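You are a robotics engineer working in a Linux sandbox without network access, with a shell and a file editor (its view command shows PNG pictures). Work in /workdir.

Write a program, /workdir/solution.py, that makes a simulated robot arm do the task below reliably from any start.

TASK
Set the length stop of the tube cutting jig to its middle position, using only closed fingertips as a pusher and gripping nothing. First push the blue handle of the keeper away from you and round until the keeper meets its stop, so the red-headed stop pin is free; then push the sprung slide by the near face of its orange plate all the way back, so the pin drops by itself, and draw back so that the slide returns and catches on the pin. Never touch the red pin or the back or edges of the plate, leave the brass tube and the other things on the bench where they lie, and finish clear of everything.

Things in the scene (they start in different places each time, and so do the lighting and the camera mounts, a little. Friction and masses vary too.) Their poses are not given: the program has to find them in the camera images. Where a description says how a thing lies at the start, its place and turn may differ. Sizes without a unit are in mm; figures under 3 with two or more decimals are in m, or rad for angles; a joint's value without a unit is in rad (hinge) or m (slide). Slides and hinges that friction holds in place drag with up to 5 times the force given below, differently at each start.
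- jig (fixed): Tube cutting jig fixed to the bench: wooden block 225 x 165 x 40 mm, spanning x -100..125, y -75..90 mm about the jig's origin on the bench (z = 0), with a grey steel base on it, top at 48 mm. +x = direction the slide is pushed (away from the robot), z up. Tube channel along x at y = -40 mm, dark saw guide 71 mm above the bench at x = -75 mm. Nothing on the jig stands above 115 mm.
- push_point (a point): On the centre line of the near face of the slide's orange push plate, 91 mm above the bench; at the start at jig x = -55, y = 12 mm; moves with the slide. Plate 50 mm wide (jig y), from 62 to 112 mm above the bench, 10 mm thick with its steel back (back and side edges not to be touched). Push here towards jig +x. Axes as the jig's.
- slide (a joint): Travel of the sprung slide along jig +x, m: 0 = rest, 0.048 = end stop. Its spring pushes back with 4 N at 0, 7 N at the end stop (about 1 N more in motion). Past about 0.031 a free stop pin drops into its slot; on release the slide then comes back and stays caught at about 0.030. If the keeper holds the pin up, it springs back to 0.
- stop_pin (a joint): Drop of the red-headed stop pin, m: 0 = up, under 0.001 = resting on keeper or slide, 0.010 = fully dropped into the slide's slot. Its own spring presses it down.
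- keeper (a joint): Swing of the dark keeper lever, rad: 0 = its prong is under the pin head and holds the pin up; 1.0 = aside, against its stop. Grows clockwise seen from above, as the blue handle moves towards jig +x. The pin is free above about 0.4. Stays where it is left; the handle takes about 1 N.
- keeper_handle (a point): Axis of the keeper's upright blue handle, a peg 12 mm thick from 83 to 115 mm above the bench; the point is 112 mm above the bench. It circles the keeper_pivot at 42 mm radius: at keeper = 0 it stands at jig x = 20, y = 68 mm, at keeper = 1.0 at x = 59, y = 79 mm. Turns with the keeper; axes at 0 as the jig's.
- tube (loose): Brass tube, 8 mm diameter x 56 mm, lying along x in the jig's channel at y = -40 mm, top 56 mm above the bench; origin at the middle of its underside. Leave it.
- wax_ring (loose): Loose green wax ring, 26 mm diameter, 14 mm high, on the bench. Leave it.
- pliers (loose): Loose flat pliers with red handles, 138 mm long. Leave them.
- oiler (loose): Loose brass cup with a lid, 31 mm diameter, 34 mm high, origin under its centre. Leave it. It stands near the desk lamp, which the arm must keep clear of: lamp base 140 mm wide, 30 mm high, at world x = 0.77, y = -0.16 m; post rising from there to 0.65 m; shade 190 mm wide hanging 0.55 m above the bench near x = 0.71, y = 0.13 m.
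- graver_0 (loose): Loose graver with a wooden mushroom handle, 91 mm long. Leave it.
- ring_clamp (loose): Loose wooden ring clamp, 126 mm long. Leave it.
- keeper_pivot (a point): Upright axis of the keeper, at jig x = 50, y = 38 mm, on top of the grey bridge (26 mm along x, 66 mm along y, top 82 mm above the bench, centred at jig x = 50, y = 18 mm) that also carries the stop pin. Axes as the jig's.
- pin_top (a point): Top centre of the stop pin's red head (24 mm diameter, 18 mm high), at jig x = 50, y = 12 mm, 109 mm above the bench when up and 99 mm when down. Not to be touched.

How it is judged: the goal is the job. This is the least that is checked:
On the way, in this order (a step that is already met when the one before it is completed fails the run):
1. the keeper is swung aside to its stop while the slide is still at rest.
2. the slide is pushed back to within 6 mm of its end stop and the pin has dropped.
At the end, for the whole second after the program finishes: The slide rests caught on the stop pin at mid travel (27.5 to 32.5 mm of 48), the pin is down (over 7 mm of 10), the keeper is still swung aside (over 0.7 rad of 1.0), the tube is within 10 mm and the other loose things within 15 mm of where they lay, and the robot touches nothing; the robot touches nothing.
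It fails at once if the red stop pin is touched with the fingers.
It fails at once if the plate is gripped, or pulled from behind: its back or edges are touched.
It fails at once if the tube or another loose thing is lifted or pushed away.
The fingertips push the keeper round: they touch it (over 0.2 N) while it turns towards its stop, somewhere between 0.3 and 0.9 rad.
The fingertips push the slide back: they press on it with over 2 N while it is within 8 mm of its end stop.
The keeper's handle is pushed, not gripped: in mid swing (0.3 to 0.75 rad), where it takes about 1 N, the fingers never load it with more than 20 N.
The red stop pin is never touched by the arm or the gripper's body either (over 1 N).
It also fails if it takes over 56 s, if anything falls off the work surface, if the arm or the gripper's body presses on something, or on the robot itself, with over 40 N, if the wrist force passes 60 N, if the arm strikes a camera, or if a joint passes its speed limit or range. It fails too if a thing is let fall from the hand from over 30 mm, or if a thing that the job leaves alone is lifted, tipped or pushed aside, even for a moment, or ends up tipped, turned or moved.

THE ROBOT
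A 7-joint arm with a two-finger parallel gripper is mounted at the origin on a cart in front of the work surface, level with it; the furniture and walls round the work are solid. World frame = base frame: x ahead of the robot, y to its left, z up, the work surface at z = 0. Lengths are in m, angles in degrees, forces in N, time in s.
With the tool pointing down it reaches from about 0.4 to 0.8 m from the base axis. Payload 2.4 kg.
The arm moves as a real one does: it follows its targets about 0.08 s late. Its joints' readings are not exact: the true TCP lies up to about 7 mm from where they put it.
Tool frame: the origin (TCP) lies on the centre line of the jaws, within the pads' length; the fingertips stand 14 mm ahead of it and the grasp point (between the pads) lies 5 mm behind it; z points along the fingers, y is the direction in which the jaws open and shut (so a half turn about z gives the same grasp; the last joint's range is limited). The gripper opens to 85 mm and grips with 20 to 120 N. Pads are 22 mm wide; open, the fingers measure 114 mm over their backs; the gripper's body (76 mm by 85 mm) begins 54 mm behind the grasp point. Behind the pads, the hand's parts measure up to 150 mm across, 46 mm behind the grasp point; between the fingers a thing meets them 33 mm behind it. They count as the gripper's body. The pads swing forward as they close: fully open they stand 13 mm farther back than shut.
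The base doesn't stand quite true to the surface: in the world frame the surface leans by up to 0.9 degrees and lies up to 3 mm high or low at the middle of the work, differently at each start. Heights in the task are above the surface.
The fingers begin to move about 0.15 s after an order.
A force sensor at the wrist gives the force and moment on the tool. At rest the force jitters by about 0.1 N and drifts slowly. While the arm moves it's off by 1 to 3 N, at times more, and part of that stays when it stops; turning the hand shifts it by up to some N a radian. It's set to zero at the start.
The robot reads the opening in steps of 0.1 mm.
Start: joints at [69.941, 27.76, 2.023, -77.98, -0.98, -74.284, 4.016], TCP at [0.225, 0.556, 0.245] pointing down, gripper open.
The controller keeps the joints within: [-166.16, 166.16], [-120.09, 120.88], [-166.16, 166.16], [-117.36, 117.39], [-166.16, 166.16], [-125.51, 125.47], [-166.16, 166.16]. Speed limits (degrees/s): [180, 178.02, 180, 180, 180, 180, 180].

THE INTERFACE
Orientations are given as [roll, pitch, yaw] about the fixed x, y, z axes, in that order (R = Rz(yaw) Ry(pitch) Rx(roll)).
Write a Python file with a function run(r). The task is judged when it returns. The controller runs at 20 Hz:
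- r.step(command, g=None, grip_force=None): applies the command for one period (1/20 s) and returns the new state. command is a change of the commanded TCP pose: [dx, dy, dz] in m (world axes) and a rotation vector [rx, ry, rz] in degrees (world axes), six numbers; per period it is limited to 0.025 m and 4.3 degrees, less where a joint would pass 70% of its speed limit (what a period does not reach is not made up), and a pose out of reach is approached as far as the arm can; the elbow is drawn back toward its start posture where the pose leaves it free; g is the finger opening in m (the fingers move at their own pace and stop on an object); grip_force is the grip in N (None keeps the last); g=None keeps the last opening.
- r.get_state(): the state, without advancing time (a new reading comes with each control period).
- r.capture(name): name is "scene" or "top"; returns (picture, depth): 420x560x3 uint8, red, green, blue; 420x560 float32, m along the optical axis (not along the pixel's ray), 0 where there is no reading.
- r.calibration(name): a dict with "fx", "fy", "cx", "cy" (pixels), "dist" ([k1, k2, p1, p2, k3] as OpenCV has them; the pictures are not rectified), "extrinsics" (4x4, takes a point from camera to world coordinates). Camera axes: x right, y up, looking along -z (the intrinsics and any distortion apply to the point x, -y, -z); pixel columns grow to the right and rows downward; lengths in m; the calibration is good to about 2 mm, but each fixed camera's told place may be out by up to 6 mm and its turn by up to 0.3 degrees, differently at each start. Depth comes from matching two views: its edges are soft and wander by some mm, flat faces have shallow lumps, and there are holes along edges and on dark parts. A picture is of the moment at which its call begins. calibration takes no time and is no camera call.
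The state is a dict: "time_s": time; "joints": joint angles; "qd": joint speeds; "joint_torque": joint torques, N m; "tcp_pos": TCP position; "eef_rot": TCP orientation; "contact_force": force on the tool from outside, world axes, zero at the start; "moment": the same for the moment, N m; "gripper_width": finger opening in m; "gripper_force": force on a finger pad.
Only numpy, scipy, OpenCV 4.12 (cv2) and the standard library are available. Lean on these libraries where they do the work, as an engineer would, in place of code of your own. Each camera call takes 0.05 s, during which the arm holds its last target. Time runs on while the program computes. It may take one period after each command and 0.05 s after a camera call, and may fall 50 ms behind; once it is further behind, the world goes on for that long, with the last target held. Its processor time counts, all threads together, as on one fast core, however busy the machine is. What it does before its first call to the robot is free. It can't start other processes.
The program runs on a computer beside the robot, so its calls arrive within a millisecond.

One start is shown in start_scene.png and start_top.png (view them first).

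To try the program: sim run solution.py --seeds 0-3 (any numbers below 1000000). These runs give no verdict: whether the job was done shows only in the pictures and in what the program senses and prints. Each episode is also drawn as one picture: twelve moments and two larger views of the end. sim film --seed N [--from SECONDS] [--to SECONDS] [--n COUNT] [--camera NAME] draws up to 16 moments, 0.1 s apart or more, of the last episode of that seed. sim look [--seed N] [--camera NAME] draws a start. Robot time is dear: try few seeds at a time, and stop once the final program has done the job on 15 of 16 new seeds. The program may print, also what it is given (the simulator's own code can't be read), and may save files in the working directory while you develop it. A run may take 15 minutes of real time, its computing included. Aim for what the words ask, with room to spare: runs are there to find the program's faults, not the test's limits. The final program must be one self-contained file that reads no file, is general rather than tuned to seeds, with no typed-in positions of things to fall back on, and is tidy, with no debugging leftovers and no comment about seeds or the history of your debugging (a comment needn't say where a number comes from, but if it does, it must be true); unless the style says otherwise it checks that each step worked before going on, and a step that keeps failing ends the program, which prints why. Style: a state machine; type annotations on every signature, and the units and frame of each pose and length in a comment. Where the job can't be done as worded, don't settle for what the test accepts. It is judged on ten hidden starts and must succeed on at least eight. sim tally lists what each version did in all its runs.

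View /workdir/start_scene.png

View /workdir/start_top.png

```bash
cd /workdir; ls -la; sim --help; sim run --help; sim film --help; sim look --help; python3 -V; nproc
```

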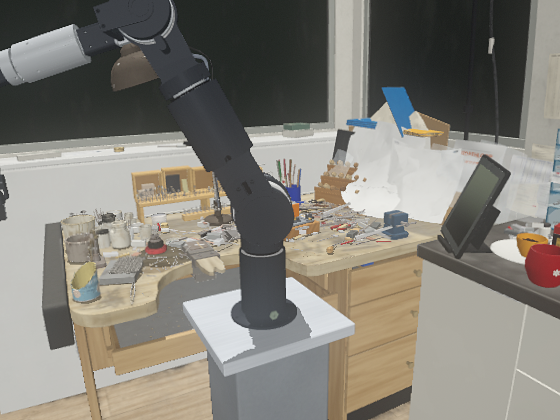

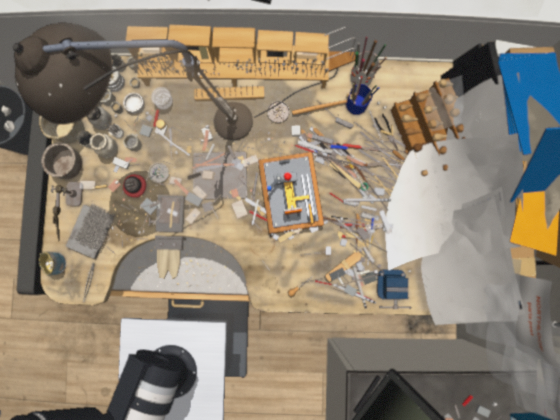

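```text
total 648
drwxr-xr-x  3 agent agent   4096 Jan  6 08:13 .
drwxr-xr-x 23 root  root    4096 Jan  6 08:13 ..
drwxr-xr-x  2 agent agent   4096 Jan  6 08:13 pics
-rw-r--r--  1 agent agent 300624 Jan  1  1970 start_scene.png
-rw-r--r--  1 agent agent 344074 Jan  1  1970 start_top.png
usage: sim [-h] {run,look,film,tally} ...

positional arguments:
  {run,look,film,tally}

options:
  -h, --help            show this help message and exit
usage: sim run [-h] [--seeds SEEDS] [--film] program

positional arguments:
  program

options:
  -h, --help     show this help message and exit
  --seeds SEEDS
  --film
usage: sim film [-h] [--seed SEED] [--from START] [--to STOP] [--n N]
                [--camera CAMERA]

options:
  -h, --help       show this help message and exit
  --seed SEED
  --from START
  --to STOP
  --n N
  --camera CAMERA
usage: sim look [-h] [--seed SEED] [--camera CAMERA]

options:
  -h, --help       show this help message and exit
  --seed SEED
  --camera CAMERA
Python 3.13.15
4
```

```bash
cd /workdir; mkdir -p data; cat > cap.py <<'E'
import numpy as np, pickle, time, os
def run(r):
    d={}
    for n in ("top","scene"):
        d[n]=[r.capture(n) for _ in range(4)]
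        d[n+"_cal"]=r.calibration(n)
    d["state"]=r.get_state()
    k=len(os.listdir("data"))
    pickle.dump(d,open(f"data/c{k}_{int(time.time()*1000)%100000}.pkl","wb"))
    print(d["top_cal"],d["scene_cal"],d["state"])
E
sim run cap.py --seeds 0-3; ls data pics; sim tally
```

```text
seed 0: ran (1.7 s)
  peaks (forces smoothed over 0.04 s; joint_speed as a share of its limit): {'wrist_N': 0.02, 'joint_speed': 0.0}
  printed:
    {'fx': 470.072735217908, 'fy': 470.072735217908, 'cx': 273.5727442526921, 'cy': 205.14555864435656, 'dist': array([-0.10312303,  0.        ,  0.        ,  0.        ,  0.        ]), 'extrinsics': array([[ 0.00264231,  0.9915981 , -0.12932991,  0.33098669],
           [-0.99997647,  0.00180131, -0.00661931, -0.29309731],
           [-0.00633073,  0.12934436,  0.99157953,  1.39860227],
           [ 0.        ,  0.        ,  0.        ,  1.        ]])} {'fx': 433.72745083646237, 'fy': 433.72745083646237, 'cx': 280.65180284668037, 'cy': 204.62711931644083, 'dist': array([-0.08462946,  0.        ,  0.        ,  0.        ,  0.        ]), 'extrinsics': array([[-0.46832511,  0.22110235, -0.85544453, -0.83100444],
           [-0.88285629, -0.15563117,  0.44310688,  0.35336621],
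           [-0.03516186,  0.96275266,  0.26808758,  0.49450248],
           [ 0.        ,  0.        ,  0.        ,  1.        ]])} {'time_s': 0.4, 'joints': array([ 69.94127556,  27.75987421,   2.02674093, -77.97994066,
            -0.97442503, -74.28383271,   4.01626399]), 'qd': array([ 0.0184116 ,  0.01605972,  0.06429361, -0.02151506, -0.0168574 ,
           -0.05671032, -0.12955324]), 'joint_torque': array([-7.12400589e-02, -3.94073579e+01, -1.63781607e+00,  1.65703700e+01,
           -6.26548930e-01,  3.75040056e-02,  1.50742894e-02]), 'tcp_pos': array([0.22458053, 0.55635873, 0.24525027]), 'eef_rot': array([-1.79994606e+02,  7.07564370e-03,  6.80176428e+01]), 'contact_force': array([0.01756439, 0.04657454, 0.02292314]), 'moment': array([-0.00837558,  0.00386017, -0.00618141]), 'gripper_force': 0.0, 'gripper_width': 0.085384}
seed 1: ran (1.7 s)
  peaks (forces smoothed over 0.04 s; joint_speed as a share of its limit): {'wrist_N': 0.03, 'joint_speed': 0.0}
  printed:
    {'fx': 470.072735217908, 'fy': 470.072735217908, 'cx': 273.5727442526921, 'cy': 205.14555864435656, 'dist': array([-0.10312303,  0.        ,  0.        ,  0.        ,  0.        ]), 'extrinsics': array([[-0.01915011,  0.9955021 , -0.09278385,  0.34769075],
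           [-0.9998004 , -0.01853857,  0.00744847, -0.29096801],
           [ 0.00569488,  0.09290797,  0.99565841,  1.3930444 ],
           [ 0.        ,  0.        ,  0.        ,  1.        ]])} {'fx': 433.72745083646237, 'fy': 433.72745083646237, 'cx': 280.65180284668037, 'cy': 204.62711931644083, 'dist': array([-0.08462946,  0.        ,  0.        ,  0.        ,  0.        ]), 'extrinsics': array([[-4.47151335e-01,  2.46322788e-01, -8.59872530e-01,
            -8.08795819e-01],
           [-8.94457828e-01, -1.22132617e-01,  4.30149763e-01,
             3.76261784e-01],
           [ 9.37206708e-04,  9.61461756e-01,  2.74937108e-01,
             5.04172214e-01],
           [ 0.00000000e+00,  0.00000000e+00,  0.00000000e+00,
             1.00000000e+00]])} {'time_s': 0.4, 'joints': array([ 69.94264751,  27.81805463,   2.026887  , -77.97997345,
            -0.97437859, -74.28438715,   4.0165568 ]), 'qd': array([ 0.01831809, -0.07542625,  0.00627622, -0.04388977,  0.1348952 ,
            0.12565432, -0.03980735]), 'joint_torque': array([-4.45539993e-01, -3.48454654e+01, -1.69619037e+00,  1.66651678e+01,
           -6.25351740e-01,  2.01128163e-02, -7.76763823e-03]), 'tcp_pos': array([0.2245569 , 0.55634027, 0.24464101]), 'eef_rot': array([-1.79996487e+02,  6.58145115e-02,  6.80188379e+01]), 'contact_force': array([ 0.10163684,  0.01273798, -0.02630353]), 'moment': array([0.01032796, 0.0022105 , 0.00960625]), 'gripper_force': 0.0, 'gripper_width': 0.085384}
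seed 2: ran (1.7 s)
  peaks (forces smoothed over 0.04 s; joint_speed as a share of its limit): {'wrist_N': 0.02, 'joint_speed': 0.0}
  printed:
    {'fx': 470.072735217908, 'fy': 470.072735217908, 'cx': 273.5727442526921, 'cy': 205.14555864435656, 'dist': array([-0.10312303,  0.        ,  0.        ,  0.        ,  0.        ]), 'extrinsics': array([[-0.02921523,  0.99127439, -0.12853621,  0.31292479],
           [-0.99942897, -0.03115244, -0.01308633, -0.31441053],
           [-0.01697636,  0.12808049,  0.99161847,  1.41903278],
           [ 0.        ,  0.        ,  0.        ,  1.        ]])} {'fx': 433.72745083646237, 'fy': 433.72745083646237, 'cx': 280.65180284668037, 'cy': 204.62711931644083, 'dist': array([-0.08462946,  0.        ,  0.        ,  0.        ,  0.        ]), 'extrinsics': array([[-0.45334176,  0.23764864, -0.85907181, -0.83710602],
           [-0.89129094, -0.13063795,  0.43420523,  0.35201118],
           [-0.0090391 ,  0.96252628,  0.27103772,  0.49731189],
           [ 0.        ,  0.        ,  0.        ,  1.        ]])} {'time_s': 0.4, 'joints': array([ 69.94097562,  27.81902825,   2.02661072, -78.02887784,
            -0.97462752, -74.28369613,   4.01623879]), 'qd': array([ 0.0174728 ,  0.11798384,  0.04422047,  0.04465207, -0.05561934,
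           -0.01545846,  0.03030636]), 'joint_torque': array([-2.23851949e-03, -3.53765259e+01, -1.63672435e+00,  1.41822362e+01,
           -6.67194693e-01, -2.37181595e-02,  5.24152394e-02]), 'tcp_pos': array([0.22446265, 0.55600435, 0.24429758]), 'eef_rot': array([1.79999992e+02, 1.14872169e-01, 6.80181090e+01]), 'contact_force': array([ 0.0790329 , -0.06650883,  0.03875223]), 'moment': array([-0.01298578, -0.01012947,  0.00525594]), 'gripper_force': 0.0, 'gripper_width': 0.085384}
seed 3: ran (1.7 s)
  peaks (forces smoothed over 0.04 s; joint_speed as a share of its limit): {'wrist_N': 0.02, 'joint_speed': 0.0}
  printed:
    {'fx': 470.072735217908, 'fy': 470.072735217908, 'cx': 273.5727442526921, 'cy': 205.14555864435656, 'dist': array([-0.10312303,  0.        ,  0.        ,  0.        ,  0.        ]), 'extrinsics': array([[-0.01235141,  0.99177793, -0.12737335,  0.3108863 ],
           [-0.99988744, -0.01333538, -0.00687515, -0.30616298],
           [-0.0085172 ,  0.1272741 ,  0.99183101,  1.41018706],
           [ 0.        ,  0.        ,  0.        ,  1.        ]])} {'fx': 433.72745083646237, 'fy': 433.72745083646237, 'cx': 280.65180284668037, 'cy': 204.62711931644083, 'dist': array([-0.08462946,  0.        ,  0.        ,  0.        ,  0.        ]), 'extrinsics': array([[-0.44010815,  0.22969975, -0.86806845, -0.83351836],
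           [-0.89784008, -0.09780715,  0.42932151,  0.36673584],
           [ 0.01371174,  0.96833454,  0.24927937,  0.47970963],
           [ 0.        ,  0.        ,  0.        ,  1.        ]])} {'time_s': 0.4, 'joints': array([ 69.93917366,  27.81866422,   2.02618791, -78.02890022,
            -0.97481719, -74.28368514,   4.01637906]), 'qd': array([-0.08081559,  0.01712282, -0.01481703,  0.10107615,  0.00505485,
            0.19274332,  0.01133315]), 'joint_torque': array([ 4.70585341e-01, -3.52927874e+01, -1.38789609e+00,  1.41911048e+01,
           -6.07629547e-01, -6.55830241e-03,  5.00093245e-03]), 'tcp_pos': array([0.22448461, 0.55599512, 0.24430171]), 'eef_rot': array([1.79999624e+02, 1.14500416e-01, 6.80158442e+01]), 'contact_force': array([-0.03233367, -0.05639644,  0.01141494]), 'moment': array([-0.0052661 , -0.01194827, -0.00675737]), 'gripper_force': 0.0, 'gripper_width': 0.085384}
4 run
data:
c0_5712.pkl
c1_6246.pkl
c2_6328.pkl
c3_6392.pkl

pics:
version 1, cap.py: 4 runs, on seeds 0-3; peak wrist force 0 N, highest fall 0 mm, largest shift of a thing to be left alone 0 mm
The program as it stands hasn't run.
```

```bash
cd /workdir; cat > v.py <<'E'
import pickle,glob,numpy as np,cv2
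rows=[]
for f in sorted(glob.glob('data/c*.pkl')):
    d=pickle.load(open(f,'rb'))
    im,dp=d['top'][0]
    print(np.abs(d['top'][0][0].astype(int)-d['top'][1][0]).mean(), np.median(np.abs(d['top'][0][1]-d['top'][1][1])))
    c=d['top_cal'];T=c['extrinsics']
    v,u=np.mgrid[:420,:560]
    K=np.array([[c['fx'],0,c['cx']],[0,c['fy'],c['cy']],[0,0,1]])
    n=cv2.undistortPoints(np.stack([u,v],-1).reshape(-1,1,2).astype(float),K,c['dist']).reshape(420,560,2)
    P=np.stack([n[...,0]*dp,-n[...,1]*dp,-dp],-1)@T[:3,:3].T+T[:3,3]
    z=cv2.applyColorMap(np.clip((P[...,2]+.01)/.14*255,0,255).astype(np.uint8),cv2.COLORMAP_TURBO);z[dp==0]=0
    s=(slice(120,260),slice(220,360))
    rows.append(np.vstack([cv2.resize(x[s],None,fx=3.5,fy=3.5,interpolation=cv2.INTER_CUBIC) for x in (im[...,::-1],z)]))
cv2.imwrite('pics/a.png',np.hstack(rows))
E
python3 v.py; sim look --seed 1 --camera top; sim look --seed 2;sim look --seed 2 --camera x
```

View /workdir/pics/a.png

```text
1.2147647392290248 0.0031529665
1.1891468253968254 0.0032324195
1.1496697845804988 0.0031623244
1.182064909297052 0.0032462478
picture: /workdir/pics/look_1.png
picture: /workdir/pics/look_2.png
refused: cameras: scene, top
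```

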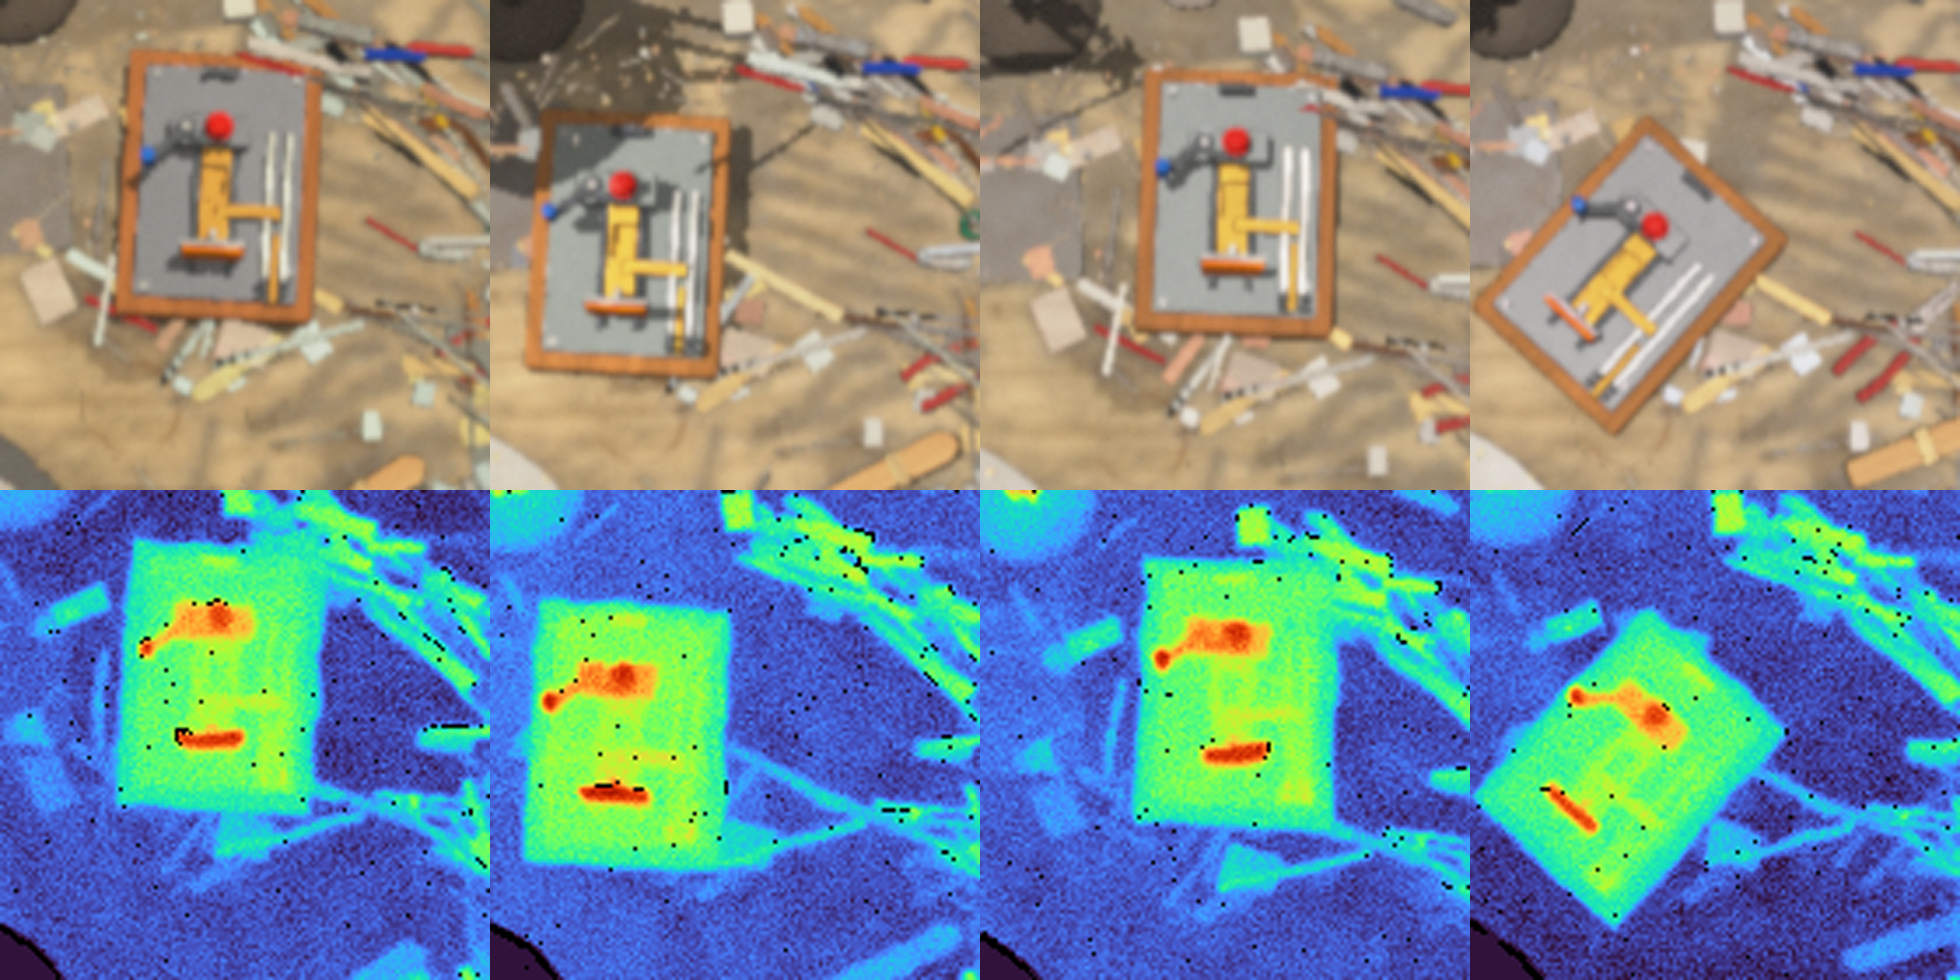

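```bash
cd /workdir; cat > v2.py <<'E'
import pickle,glob,numpy as np,cv2
rows=[]
for f in sorted(glob.glob('data/c*.pkl')):
    d=pickle.load(open(f,'rb'))
    im=np.mean([x[0] for x in d['top']],0).astype(np.uint8)
    D=np.array([x[1] for x in d['top']]); dp=D.sum(0)/np.maximum((D>0).sum(0),1)
    c=d['top_cal'];T=c['extrinsics']
    v,u=np.mgrid[:420,:560]
    K=np.array([[c['fx'],0,c['cx']],[0,c['fy'],c['cy']],[0,0,1]])
    n=cv2.undistortPoints(np.stack([u,v],-1).reshape(-1,1,2).astype(float),K,c['dist']).reshape(420,560,2)
    P=np.stack([n[...,0]*dp,-n[...,1]*dp,-dp],-1)@T[:3,:3].T+T[:3,3]
    hsv=cv2.cvtColor(im,cv2.COLOR_RGB2HSV)
    m=((P[...,2]>.075)&(P[...,2]<.135)&(hsv[...,1]>130)&(dp>0)&(hsv[...,2]>70)).astype(np.uint8)
    k,l,st,ce=cv2.connectedComponentsWithStats(m)
    print(f)
    for i in range(1,k):
        p=P[l==i].mean(0)
        if st[i,4]>4 and abs(p[1]+.33)<.2: print(st[i,4],p.round(4),np.median(hsv[l==i],0),np.median(im[l==i],0))
    if 'c2' in f:
        s=(slice(135,225),slice(255,330))
        z=cv2.applyColorMap(np.clip((P[...,2]-.04)/.08*255,0,255).astype(np.uint8),cv2.COLORMAP_TURBO)
        cv2.imwrite('pics/a.png',np.hstack([cv2.resize(x[s],None,fx=10,fy=10,interpolation=cv2.INTER_CUBIC) for x in (im[...,::-1],z)]))
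E
python3 v2.py
```

View /workdir/pics/a.png

View /workdir/pics/look_2.png

```text
data/c0_5712.pkl
2907 [ 0.9098 -0.2447  0.0904] [ 18. 143. 209.] [209. 159.  89.]
50 [ 0.6068 -0.3276  0.0995] [  1.5 207.  214. ] [214.   46.   38.5]
11 [ 0.5842 -0.2706  0.0985] [108. 164. 183.] [ 61. 110. 183.]
58 [ 0.5053 -0.3174  0.1012] [ 12.  191.5 180.5] [180.5  96.5  35.5]
data/c1_6246.pkl
2563 [ 0.9166 -0.2511  0.1   ] [ 18. 138. 214.] [214. 165.  95.]
49 [ 0.5784 -0.2541  0.1041] [  1. 190. 203.] [203.  56.  49.]
8 [ 0.5568 -0.1955  0.1127] [110.  154.  185.5] [ 67.5 109.5 185.5]
7 [ 0.5652 -0.2518  0.0798] [ 19. 165. 205.] [205. 156.  72.]
48 [ 0.4772 -0.2474  0.1023] [ 12. 176. 199.] [199. 107.  45.]
data/c2_6328.pkl
13 [ 0.9586 -0.4444  0.12  ] [ 17. 136. 210.] [210. 160.  95.]
2347 [ 0.9171 -0.2456  0.0968] [ 17. 139. 213.] [213. 161.  95.]
17 [ 0.9616 -0.3461  0.1165] [ 17. 135. 196.] [196. 152.  94.]
9 [ 0.9163 -0.2132  0.093 ] [ 17. 136. 205.] [205. 157.  96.]
8 [ 0.8142 -0.52    0.0772] [115.  168.5  89.5] [31.  42.  89.5]
47 [ 0.6274 -0.3383  0.1045] [  1. 204. 214.] [214.  48.  41.]
11 [ 0.6056 -0.2796  0.1101] [109. 168. 172.] [ 58.  98. 172.]
56 [ 0.5262 -0.3342  0.1032] [ 12.  193.5 187.5] [187.5  94.   37. ]
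data/c3_6392.pkl
2256 [ 0.911  -0.2468  0.0974] [ 17. 137. 213.] [213. 160.  96.]
11 [ 0.9567 -0.3468  0.1223] [ 17. 133. 213.] [213. 163. 101.]
7 [ 0.9631 -0.4514  0.0895] [ 16. 135. 197.] [197. 147.  88.]
11 [ 0.9112 -0.2146  0.0955] [ 16. 133. 205.] [205. 157.  98.]
8 [ 0.5568 -0.2338  0.102 ] [109.5 146.5 184.5] [ 80.  116.5 184.5]
53 [ 0.5372 -0.2927  0.0985] [  1. 187. 204.] [204.  54.  50.]
24 [ 0.4633 -0.2253  0.1026] [ 10. 169. 222.] [222. 125.  74.]
```

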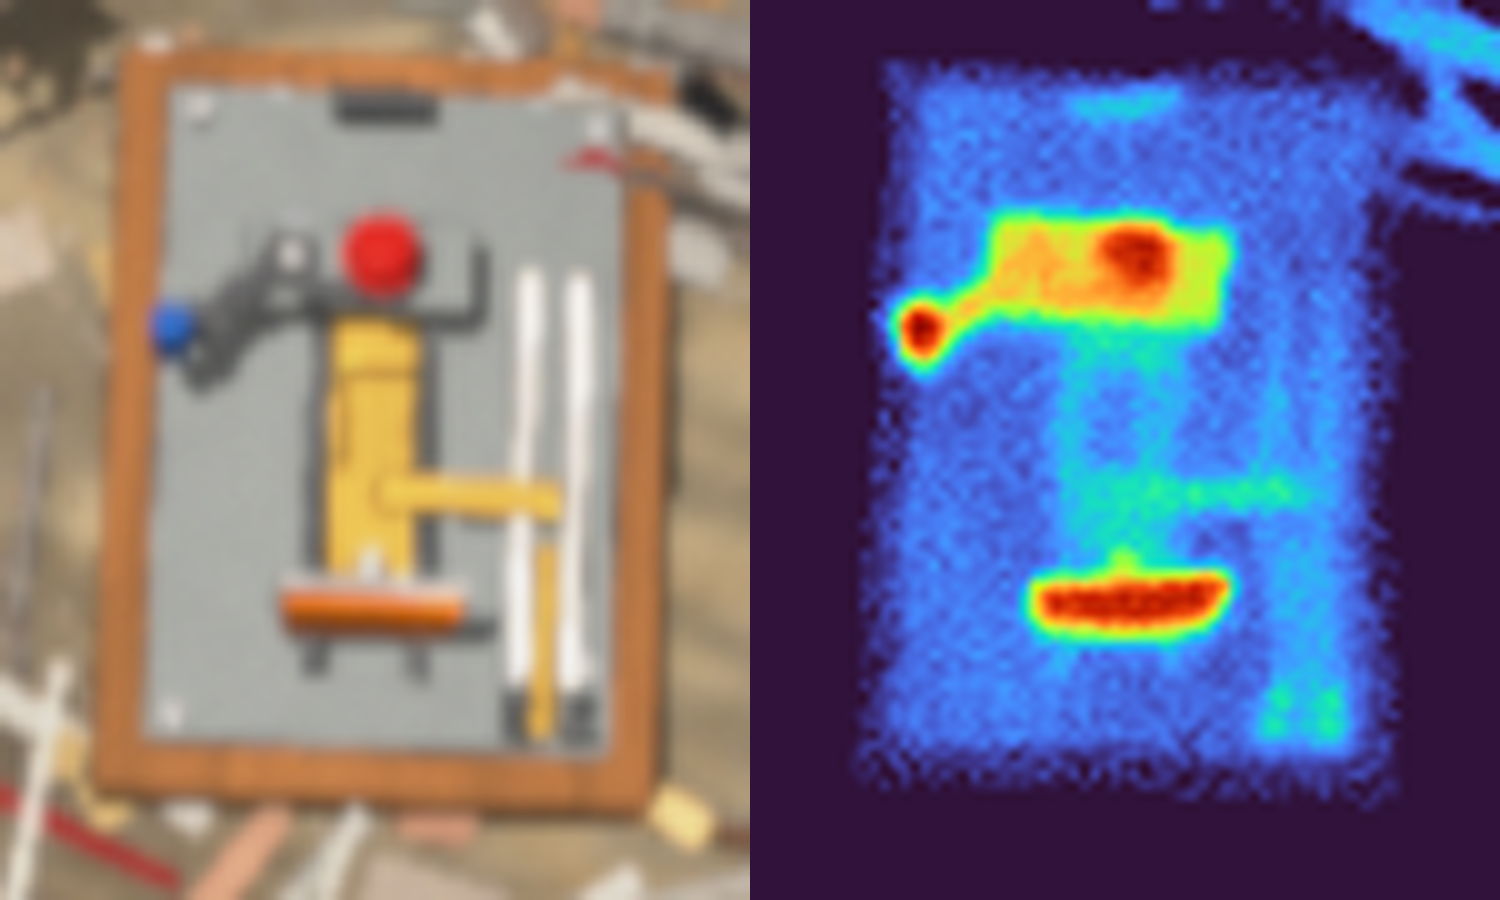

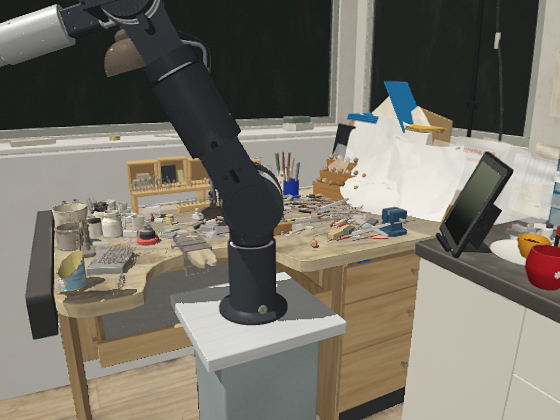

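```bash
cd /workdir; cat > exp1.py <<'E'
import numpy as np, pickle, time, cv2
from scipy.spatial.transform import Rotation as Ro
def grab(r,n=4):
    x=[r.capture("top") for _ in range(n)]
    im=np.mean([a[0] for a in x],0).astype(np.float32)
    D=np.array([a[1] for a in x]); return im,D.sum(0)/np.maximum((D>0).sum(0),1)
def run(r):
    c=r.calibration("top");T=c['extrinsics']
    v,u=np.mgrid[:420,:560]
    K=np.array([[c['fx'],0,c['cx']],[0,c['fy'],c['cy']],[0,0,1]])
    n=cv2.undistortPoints(np.stack([u,v],-1).reshape(-1,1,2).astype(float),K,c['dist']).reshape(420,560,2)
    im,dp=grab(r,8)
    P=np.stack([n[...,0]*dp,-n[...,1]*dp,-dp],-1)@T[:3,:3].T+T[:3,3]
    hsv=cv2.cvtColor(im.astype(np.uint8),cv2.COLOR_RGB2HSV)
    m=(P[...,2]>.085)&(P[...,2]<.135)&(hsv[...,1]>130)&(dp>0)&(hsv[...,2]>70)&(P[...,0]>.4)&(P[...,0]<.7)&(abs(P[...,1]+.3)<.15)
    H=hsv[...,0]
    pin=np.median(P[m&((H<5)|(H>175))],0); pl=np.median(P[m&(H>7)&(H<15)],0)
    yaw=np.arctan2(*(pin-pl)[1::-1]); print(pin,pl,np.degrees(yaw))
    s=r.get_state(); cur=[s['tcp_pos'].copy(),Ro.from_euler('xyz',s['eef_rot'],degrees=True)]
    def go(p,R,t):
        p0,R0=cur; N=int(t*20); rv=(R*R0.inv()).as_rotvec(degrees=True); a=0
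        for i in range(1,N+1):
            x=i/N; b=x*x*(3-2*x); r.step(np.r_[(p-p0)*(b-a),rv*(b-a)],0.0); a=b
        cur[:]=p,R
    def ori(y,t,sp=0): return Ro.from_euler('z',y)*Ro.from_euler('y',-t,degrees=True)*Ro.from_euler('z',sp,degrees=True)*Ro.from_euler('x',180,degrees=True)
    go(np.array([.45,.2,.26]),ori(.4,0),1.6)
    go(np.array([pl[0],pl[1],.24]),ori(yaw,0),2)
    out=dict(cal=c,bg=(im,dp),shots=[])
    ex=np.array([np.cos(yaw),np.sin(yaw),0]);ey=np.array([-ex[1],ex[0],0])
    for t,sp in [(0,0),(15,0),(30,0),(45,0),(60,0),(45,90),(30,90),(15,90)]:
        R=ori(yaw,t,sp); tip=pl+ex*.03+ey*.04; tip[2]=.15
        go(tip-R.apply([0,0,.014]),R,2 if (t,sp)==(45,90) else 1)
        for _ in range(8): s=r.step(np.zeros(6))
        out['shots'].append((t,sp,s,grab(r)))
        print(t,sp,s['joints'].round(),(s['tcp_pos']-cur[0]).round(4),s['contact_force'].round(1),s['gripper_width'])
    pickle.dump(out,open(f"data/e{int(time.time()*1000)%1000000}.pkl","wb"))
E
sim run exp1.py --seeds 2; cat > v3.py <<'E'
import pickle,glob,numpy as np,cv2,os
from scipy.spatial.transform import Rotation as Ro
f=max(glob.glob('data/e*.pkl'),key=os.path.getmtime);d=pickle.load(open(f,'rb'))
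c=d['cal'];T=c['extrinsics'];K=np.array([[c['fx'],0,c['cx']],[0,c['fy'],c['cy']],[0,0,1]])
def proj(p):
    q=(p-T[:3,3])@T[:3,:3]*[1,-1,-1]
    return cv2.projectPoints(q.reshape(-1,1,3),np.zeros(3),np.zeros(3),K,c['dist'])[0].reshape(-1,2)
t=[]
for a,sp,s,(im,dp) in d['shots']:
    R=Ro.from_euler('xyz',s['eef_rot'],degrees=True);tip=s['tcp_pos']+R.apply([0,0,.014]);uv=proj(tip)[0];u,v=uv.round().astype(int)
    sl=(slice(v-25,v+55),slice(u-40,u+40))
    z=cv2.applyColorMap(np.clip((1.4-dp-.05)/.25*255,0,255).astype(np.uint8),cv2.COLORMAP_TURBO);z[dp==0]=0
    o=[cv2.resize(x[sl],None,fx=6,fy=6,interpolation=cv2.INTER_CUBIC) for x in (im[...,::-1].astype(np.uint8),z)]
    for x in o: cv2.circle(x,tuple(((uv-[u-40,v-25]+.5)*6).astype(int)),3,(255,0,255),-1)
    t.append(np.vstack(o))
cv2.imwrite('pics/a.png',np.vstack([np.hstack(t[:4]),np.hstack(t[4:])]))
E
python3 v3.py
```

View /workdir/pics/a.png

```text
seed 2: ran (19.1 s)
  peaks (forces smoothed over 0.04 s; joint_speed as a share of its limit): {'wrist_N': 1.24, 'joint_speed': 0.7}
  printed:
    [ 0.5780573  -0.25503598  0.10457353] [ 0.4773916  -0.24914088  0.1066945 ] -3.3514776574595384
    0 0 [-11.  29. -11. -90.   6. -61. -20.] [0.0002 0.0004 0.0008] [-0.6 -0.2  0.1] 0.0
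    15 0 [ -15.   20.   -8. -103.   11.  -43.  -26.] [0.0006 0.0005 0.0009] [-0.3 -0.3  0.1] 0.0
    30 0 [ -22.   14.   -4. -115.   29.  -26.  -46.] [-0.0004  0.0001  0.0011] [-0.3 -0.3 -0. ] 0.0
    45 0 [  -5.   22.  -35. -117.   90.  -33. -106.] [0.0008 0.0005 0.0012] [-0.5 -0.4 -0. ] 0.0
    60 0 [  10.   59.  -73. -117.  126.  -79. -114.] [ 0.0213 -0.0208  0.0043] [-0.7 -0.1 -0.1] 0.0
    45 90 [   8.  103. -114. -113.  141. -112. -166.] [ 0.0203 -0.0203  0.0038] [-0.1 -0.1  0.1] 0.0
    30 90 [   5.  102. -121. -102.  129. -115. -161.] [ 0.0207 -0.0205  0.0036] [-0.3  0.1  0.1] 0.0
    15 90 [   2.  101. -125.  -90.  118. -118. -157.] [ 0.0203 -0.0208  0.0038] [0.1 0.  0.1] 0.0
seed 2 drawn, picture: /workdir/pics/film_5_2.png
1 run
```

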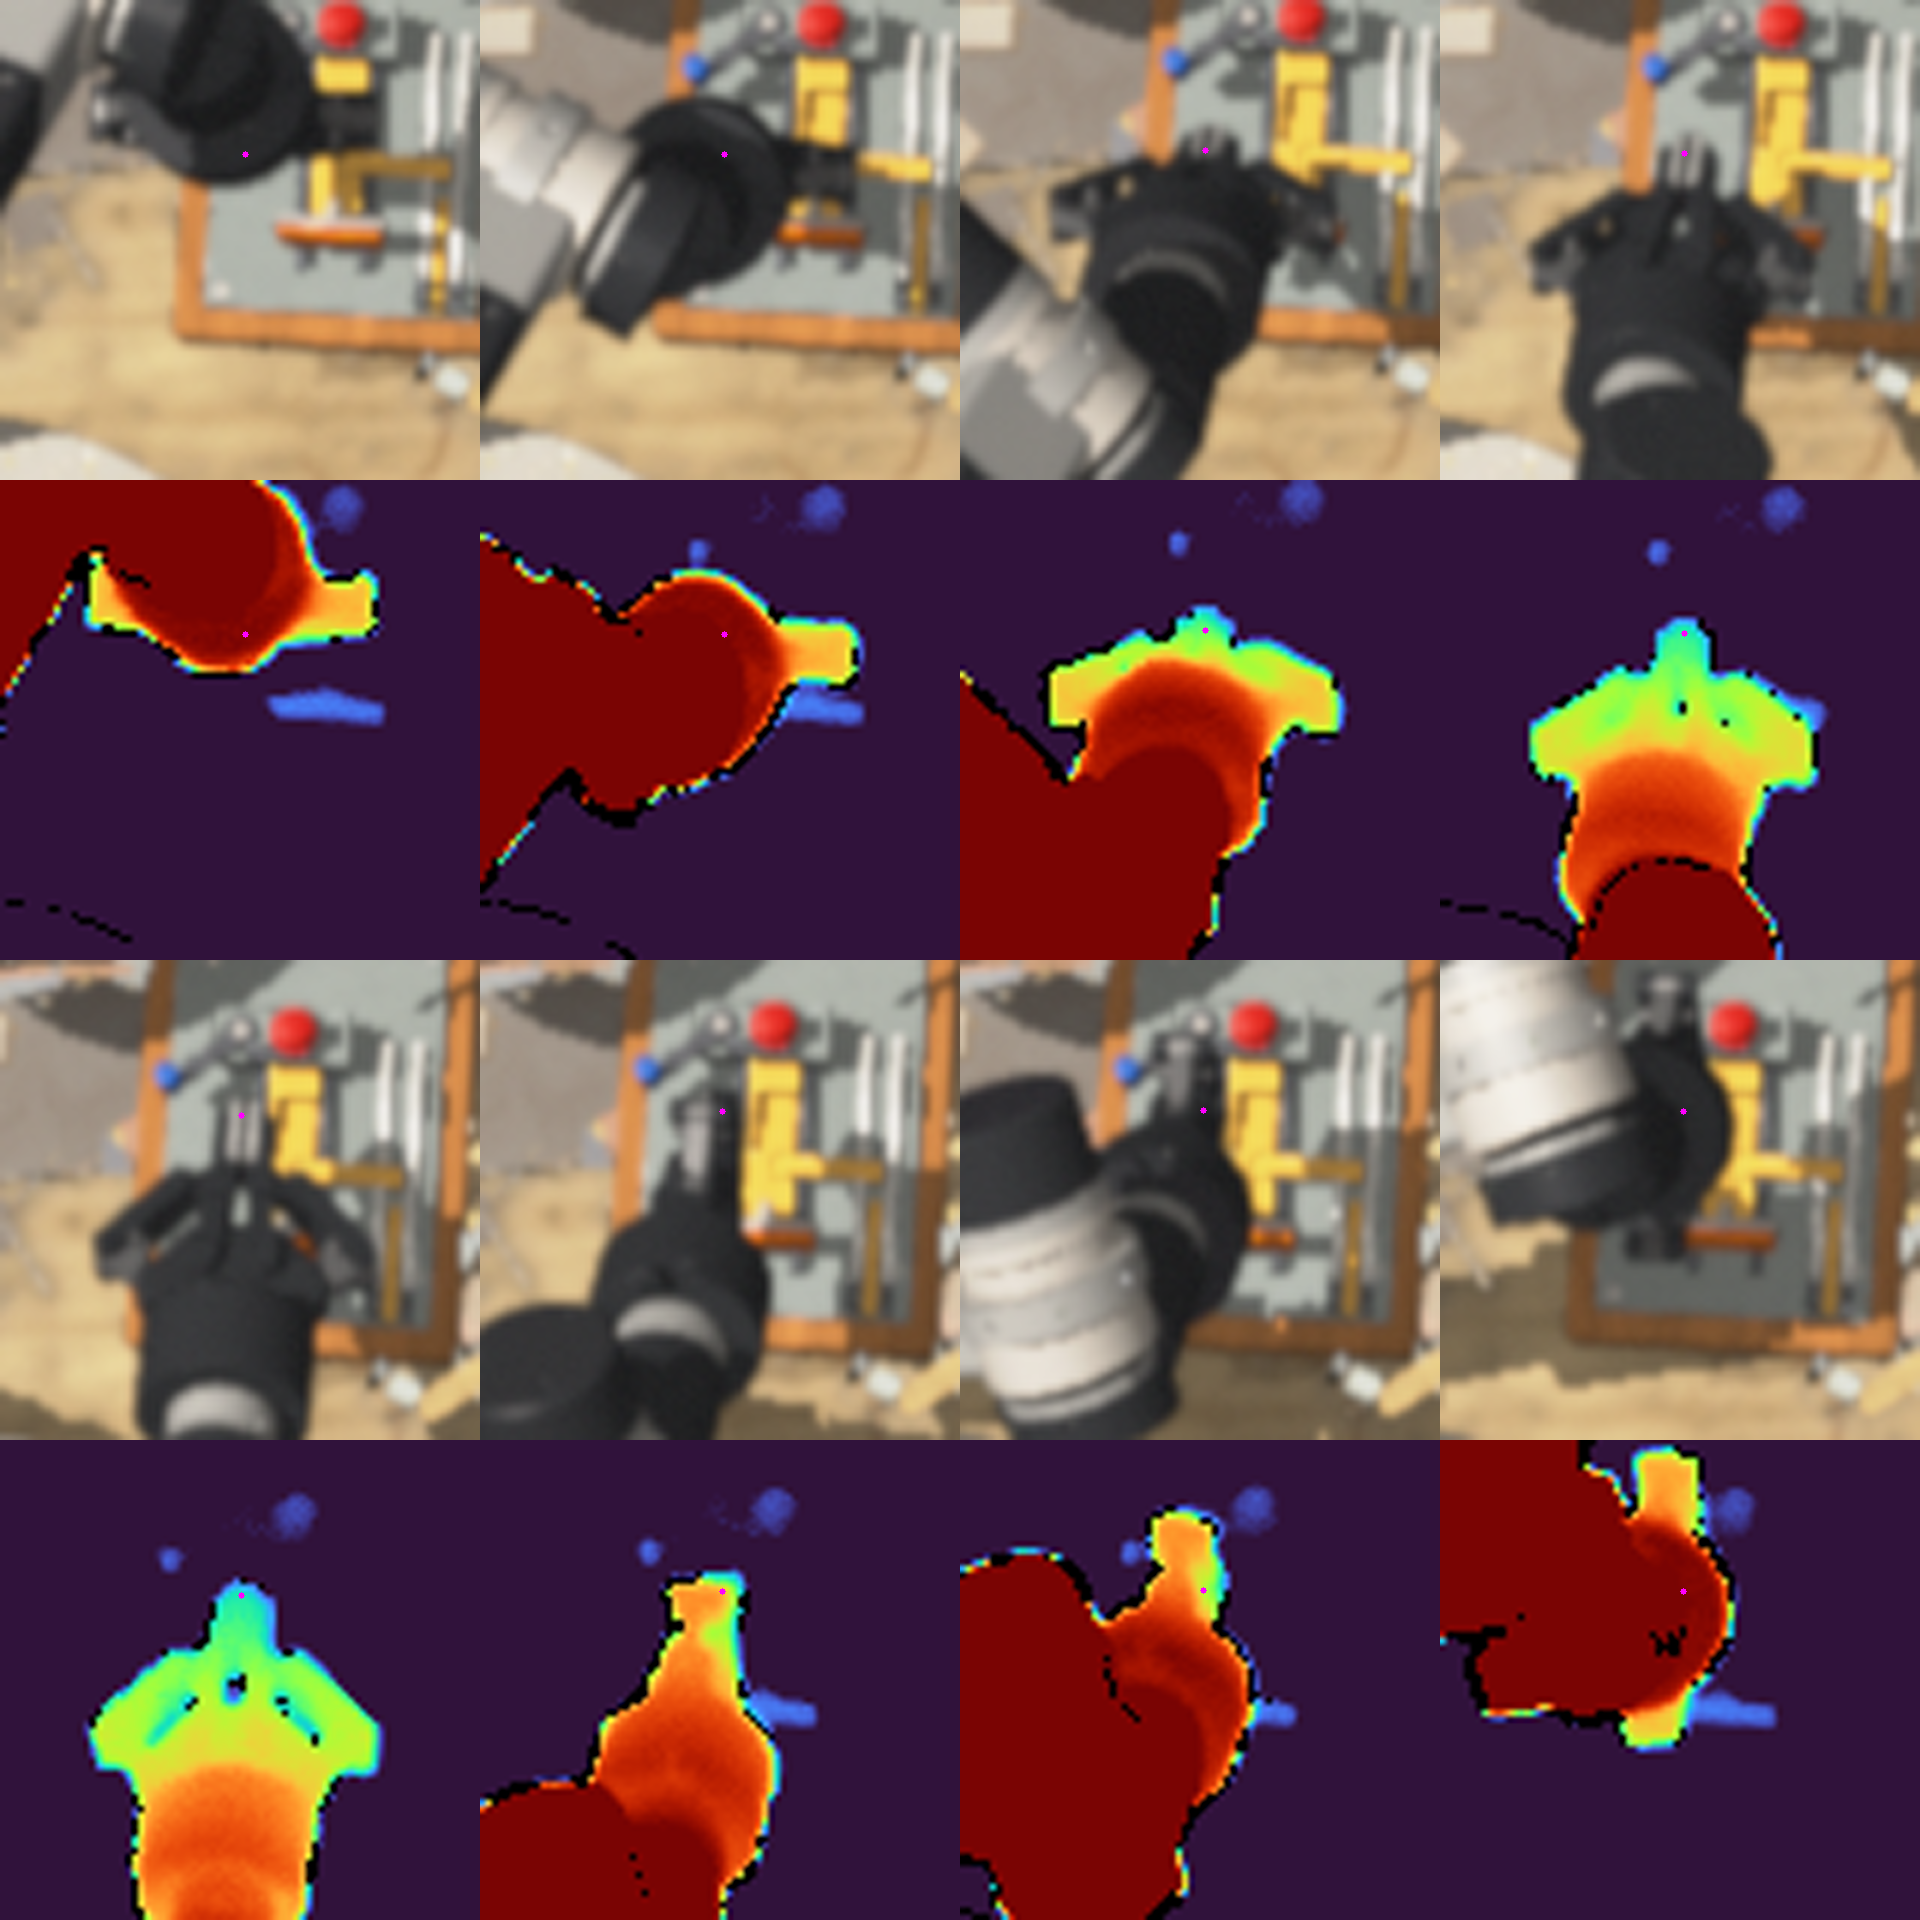

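View /workdir/pics/film_5_2.png

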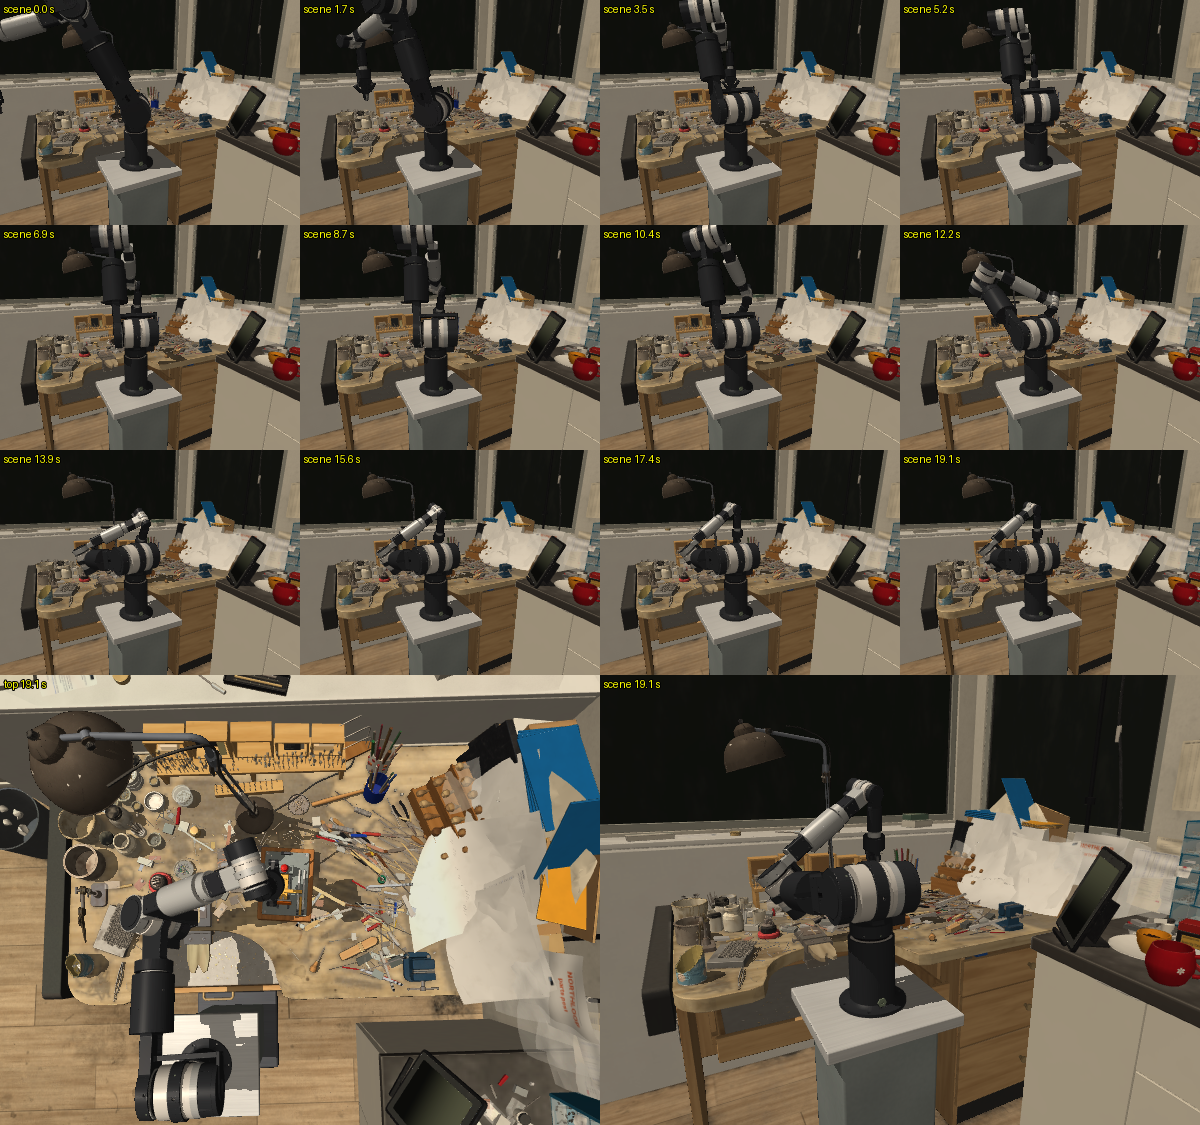

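```bash
cd /workdir; python3 - <<'E'
s=open('exp1.py').read()
a=s.index("    for t,sp in [")
b=s.index("        for _ in range(8)")
s=s[:a]+'''    az=np.arctan2(pin[1],pin[0])
    for i,(t,sp,dx,dy) in enumerate([(50,90,0,0),(50,90,.02,0),(50,90,.02,.02),(50,90,0,.02)]):
        R=ori(az+np.radians(sp),t); tip=pin+ex*(dx-.03)+ey*(dy+.02); tip[2]=.17
        go(tip-R.apply([0,0,.014]),R,2.5 if i==0 else .5)
'''+s[b:]
s=s.replace("[.45,.2,.26]","[.5,.15,.26]")
open('exp2.py','w').write(s)
E
sim run exp2.py --seeds 0-1; sed -i 's/^cv2.imwrite.*/cv2.imwrite("pics\/a.png",np.hstack(t))/' v3.py; python3 v3.py
```

View /workdir/pics/a.png

```text
seed 0: ran (11.7 s)
  peaks (forces smoothed over 0.04 s; joint_speed as a share of its limit): {'wrist_N': 1.24, 'joint_speed': 0.29}
  printed:
    [ 0.62649842 -0.33860086  0.10496547] [ 0.52567489 -0.33293596  0.10695118] -3.2158587950611626
    50 90 [ -59.   49.   25.  -64.   30.  -83. -109.] [0.0001 0.     0.0003] [-0.3 -0.3  1.5] 0.0
    50 90 [ -58.   51.   26.  -60.   29.  -83. -107.] [ 0.0007  0.0005 -0.0001] [-0.1 -0.3  1.3] 0.0
    50 90 [ -57.   49.   26.  -64.   30.  -81. -107.] [0.0005 0.0007 0.0007] [-0.2 -0.4  1.2] 0.0
    50 90 [ -59.   47.   26.  -68.   31.  -81. -109.] [-0.0002 -0.0004  0.0003] [ 0.  -0.4  1.4] 0.0
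seed 1: ran (11.7 s)
  peaks (forces smoothed over 0.04 s; joint_speed as a share of its limit): {'wrist_N': 1.25, 'joint_speed': 0.31}
  printed:
    [ 0.60622476 -0.3267458   0.10022237] [ 0.50443951 -0.31623623  0.10518572] -5.895039903039419
    50 90 [ -59.   46.   23.  -69.   33.  -82. -111.] [0.0002 0.     0.001 ] [-0.2 -0.3 -0.7] 0.0
    50 90 [ -58.   48.   24.  -66.   31.  -82. -109.] [0.0007 0.0005 0.0005] [-0.3 -0.4 -0.4] 0.0
    50 90 [ -58.   46.   25.  -69.   32.  -80. -109.] [0.0007 0.0009 0.0013] [-0.3 -0.4 -0.7] 0.0
    50 90 [ -59.   44.   24.  -72.   33.  -79. -111.] [-0.0002 -0.0003  0.0009] [-0.2 -0.5 -0.6] 0.0
seed 0 drawn, picture: /workdir/pics/film_7_0.png
seed 1 drawn, picture: /workdir/pics/film_7_1.png
2 run
```

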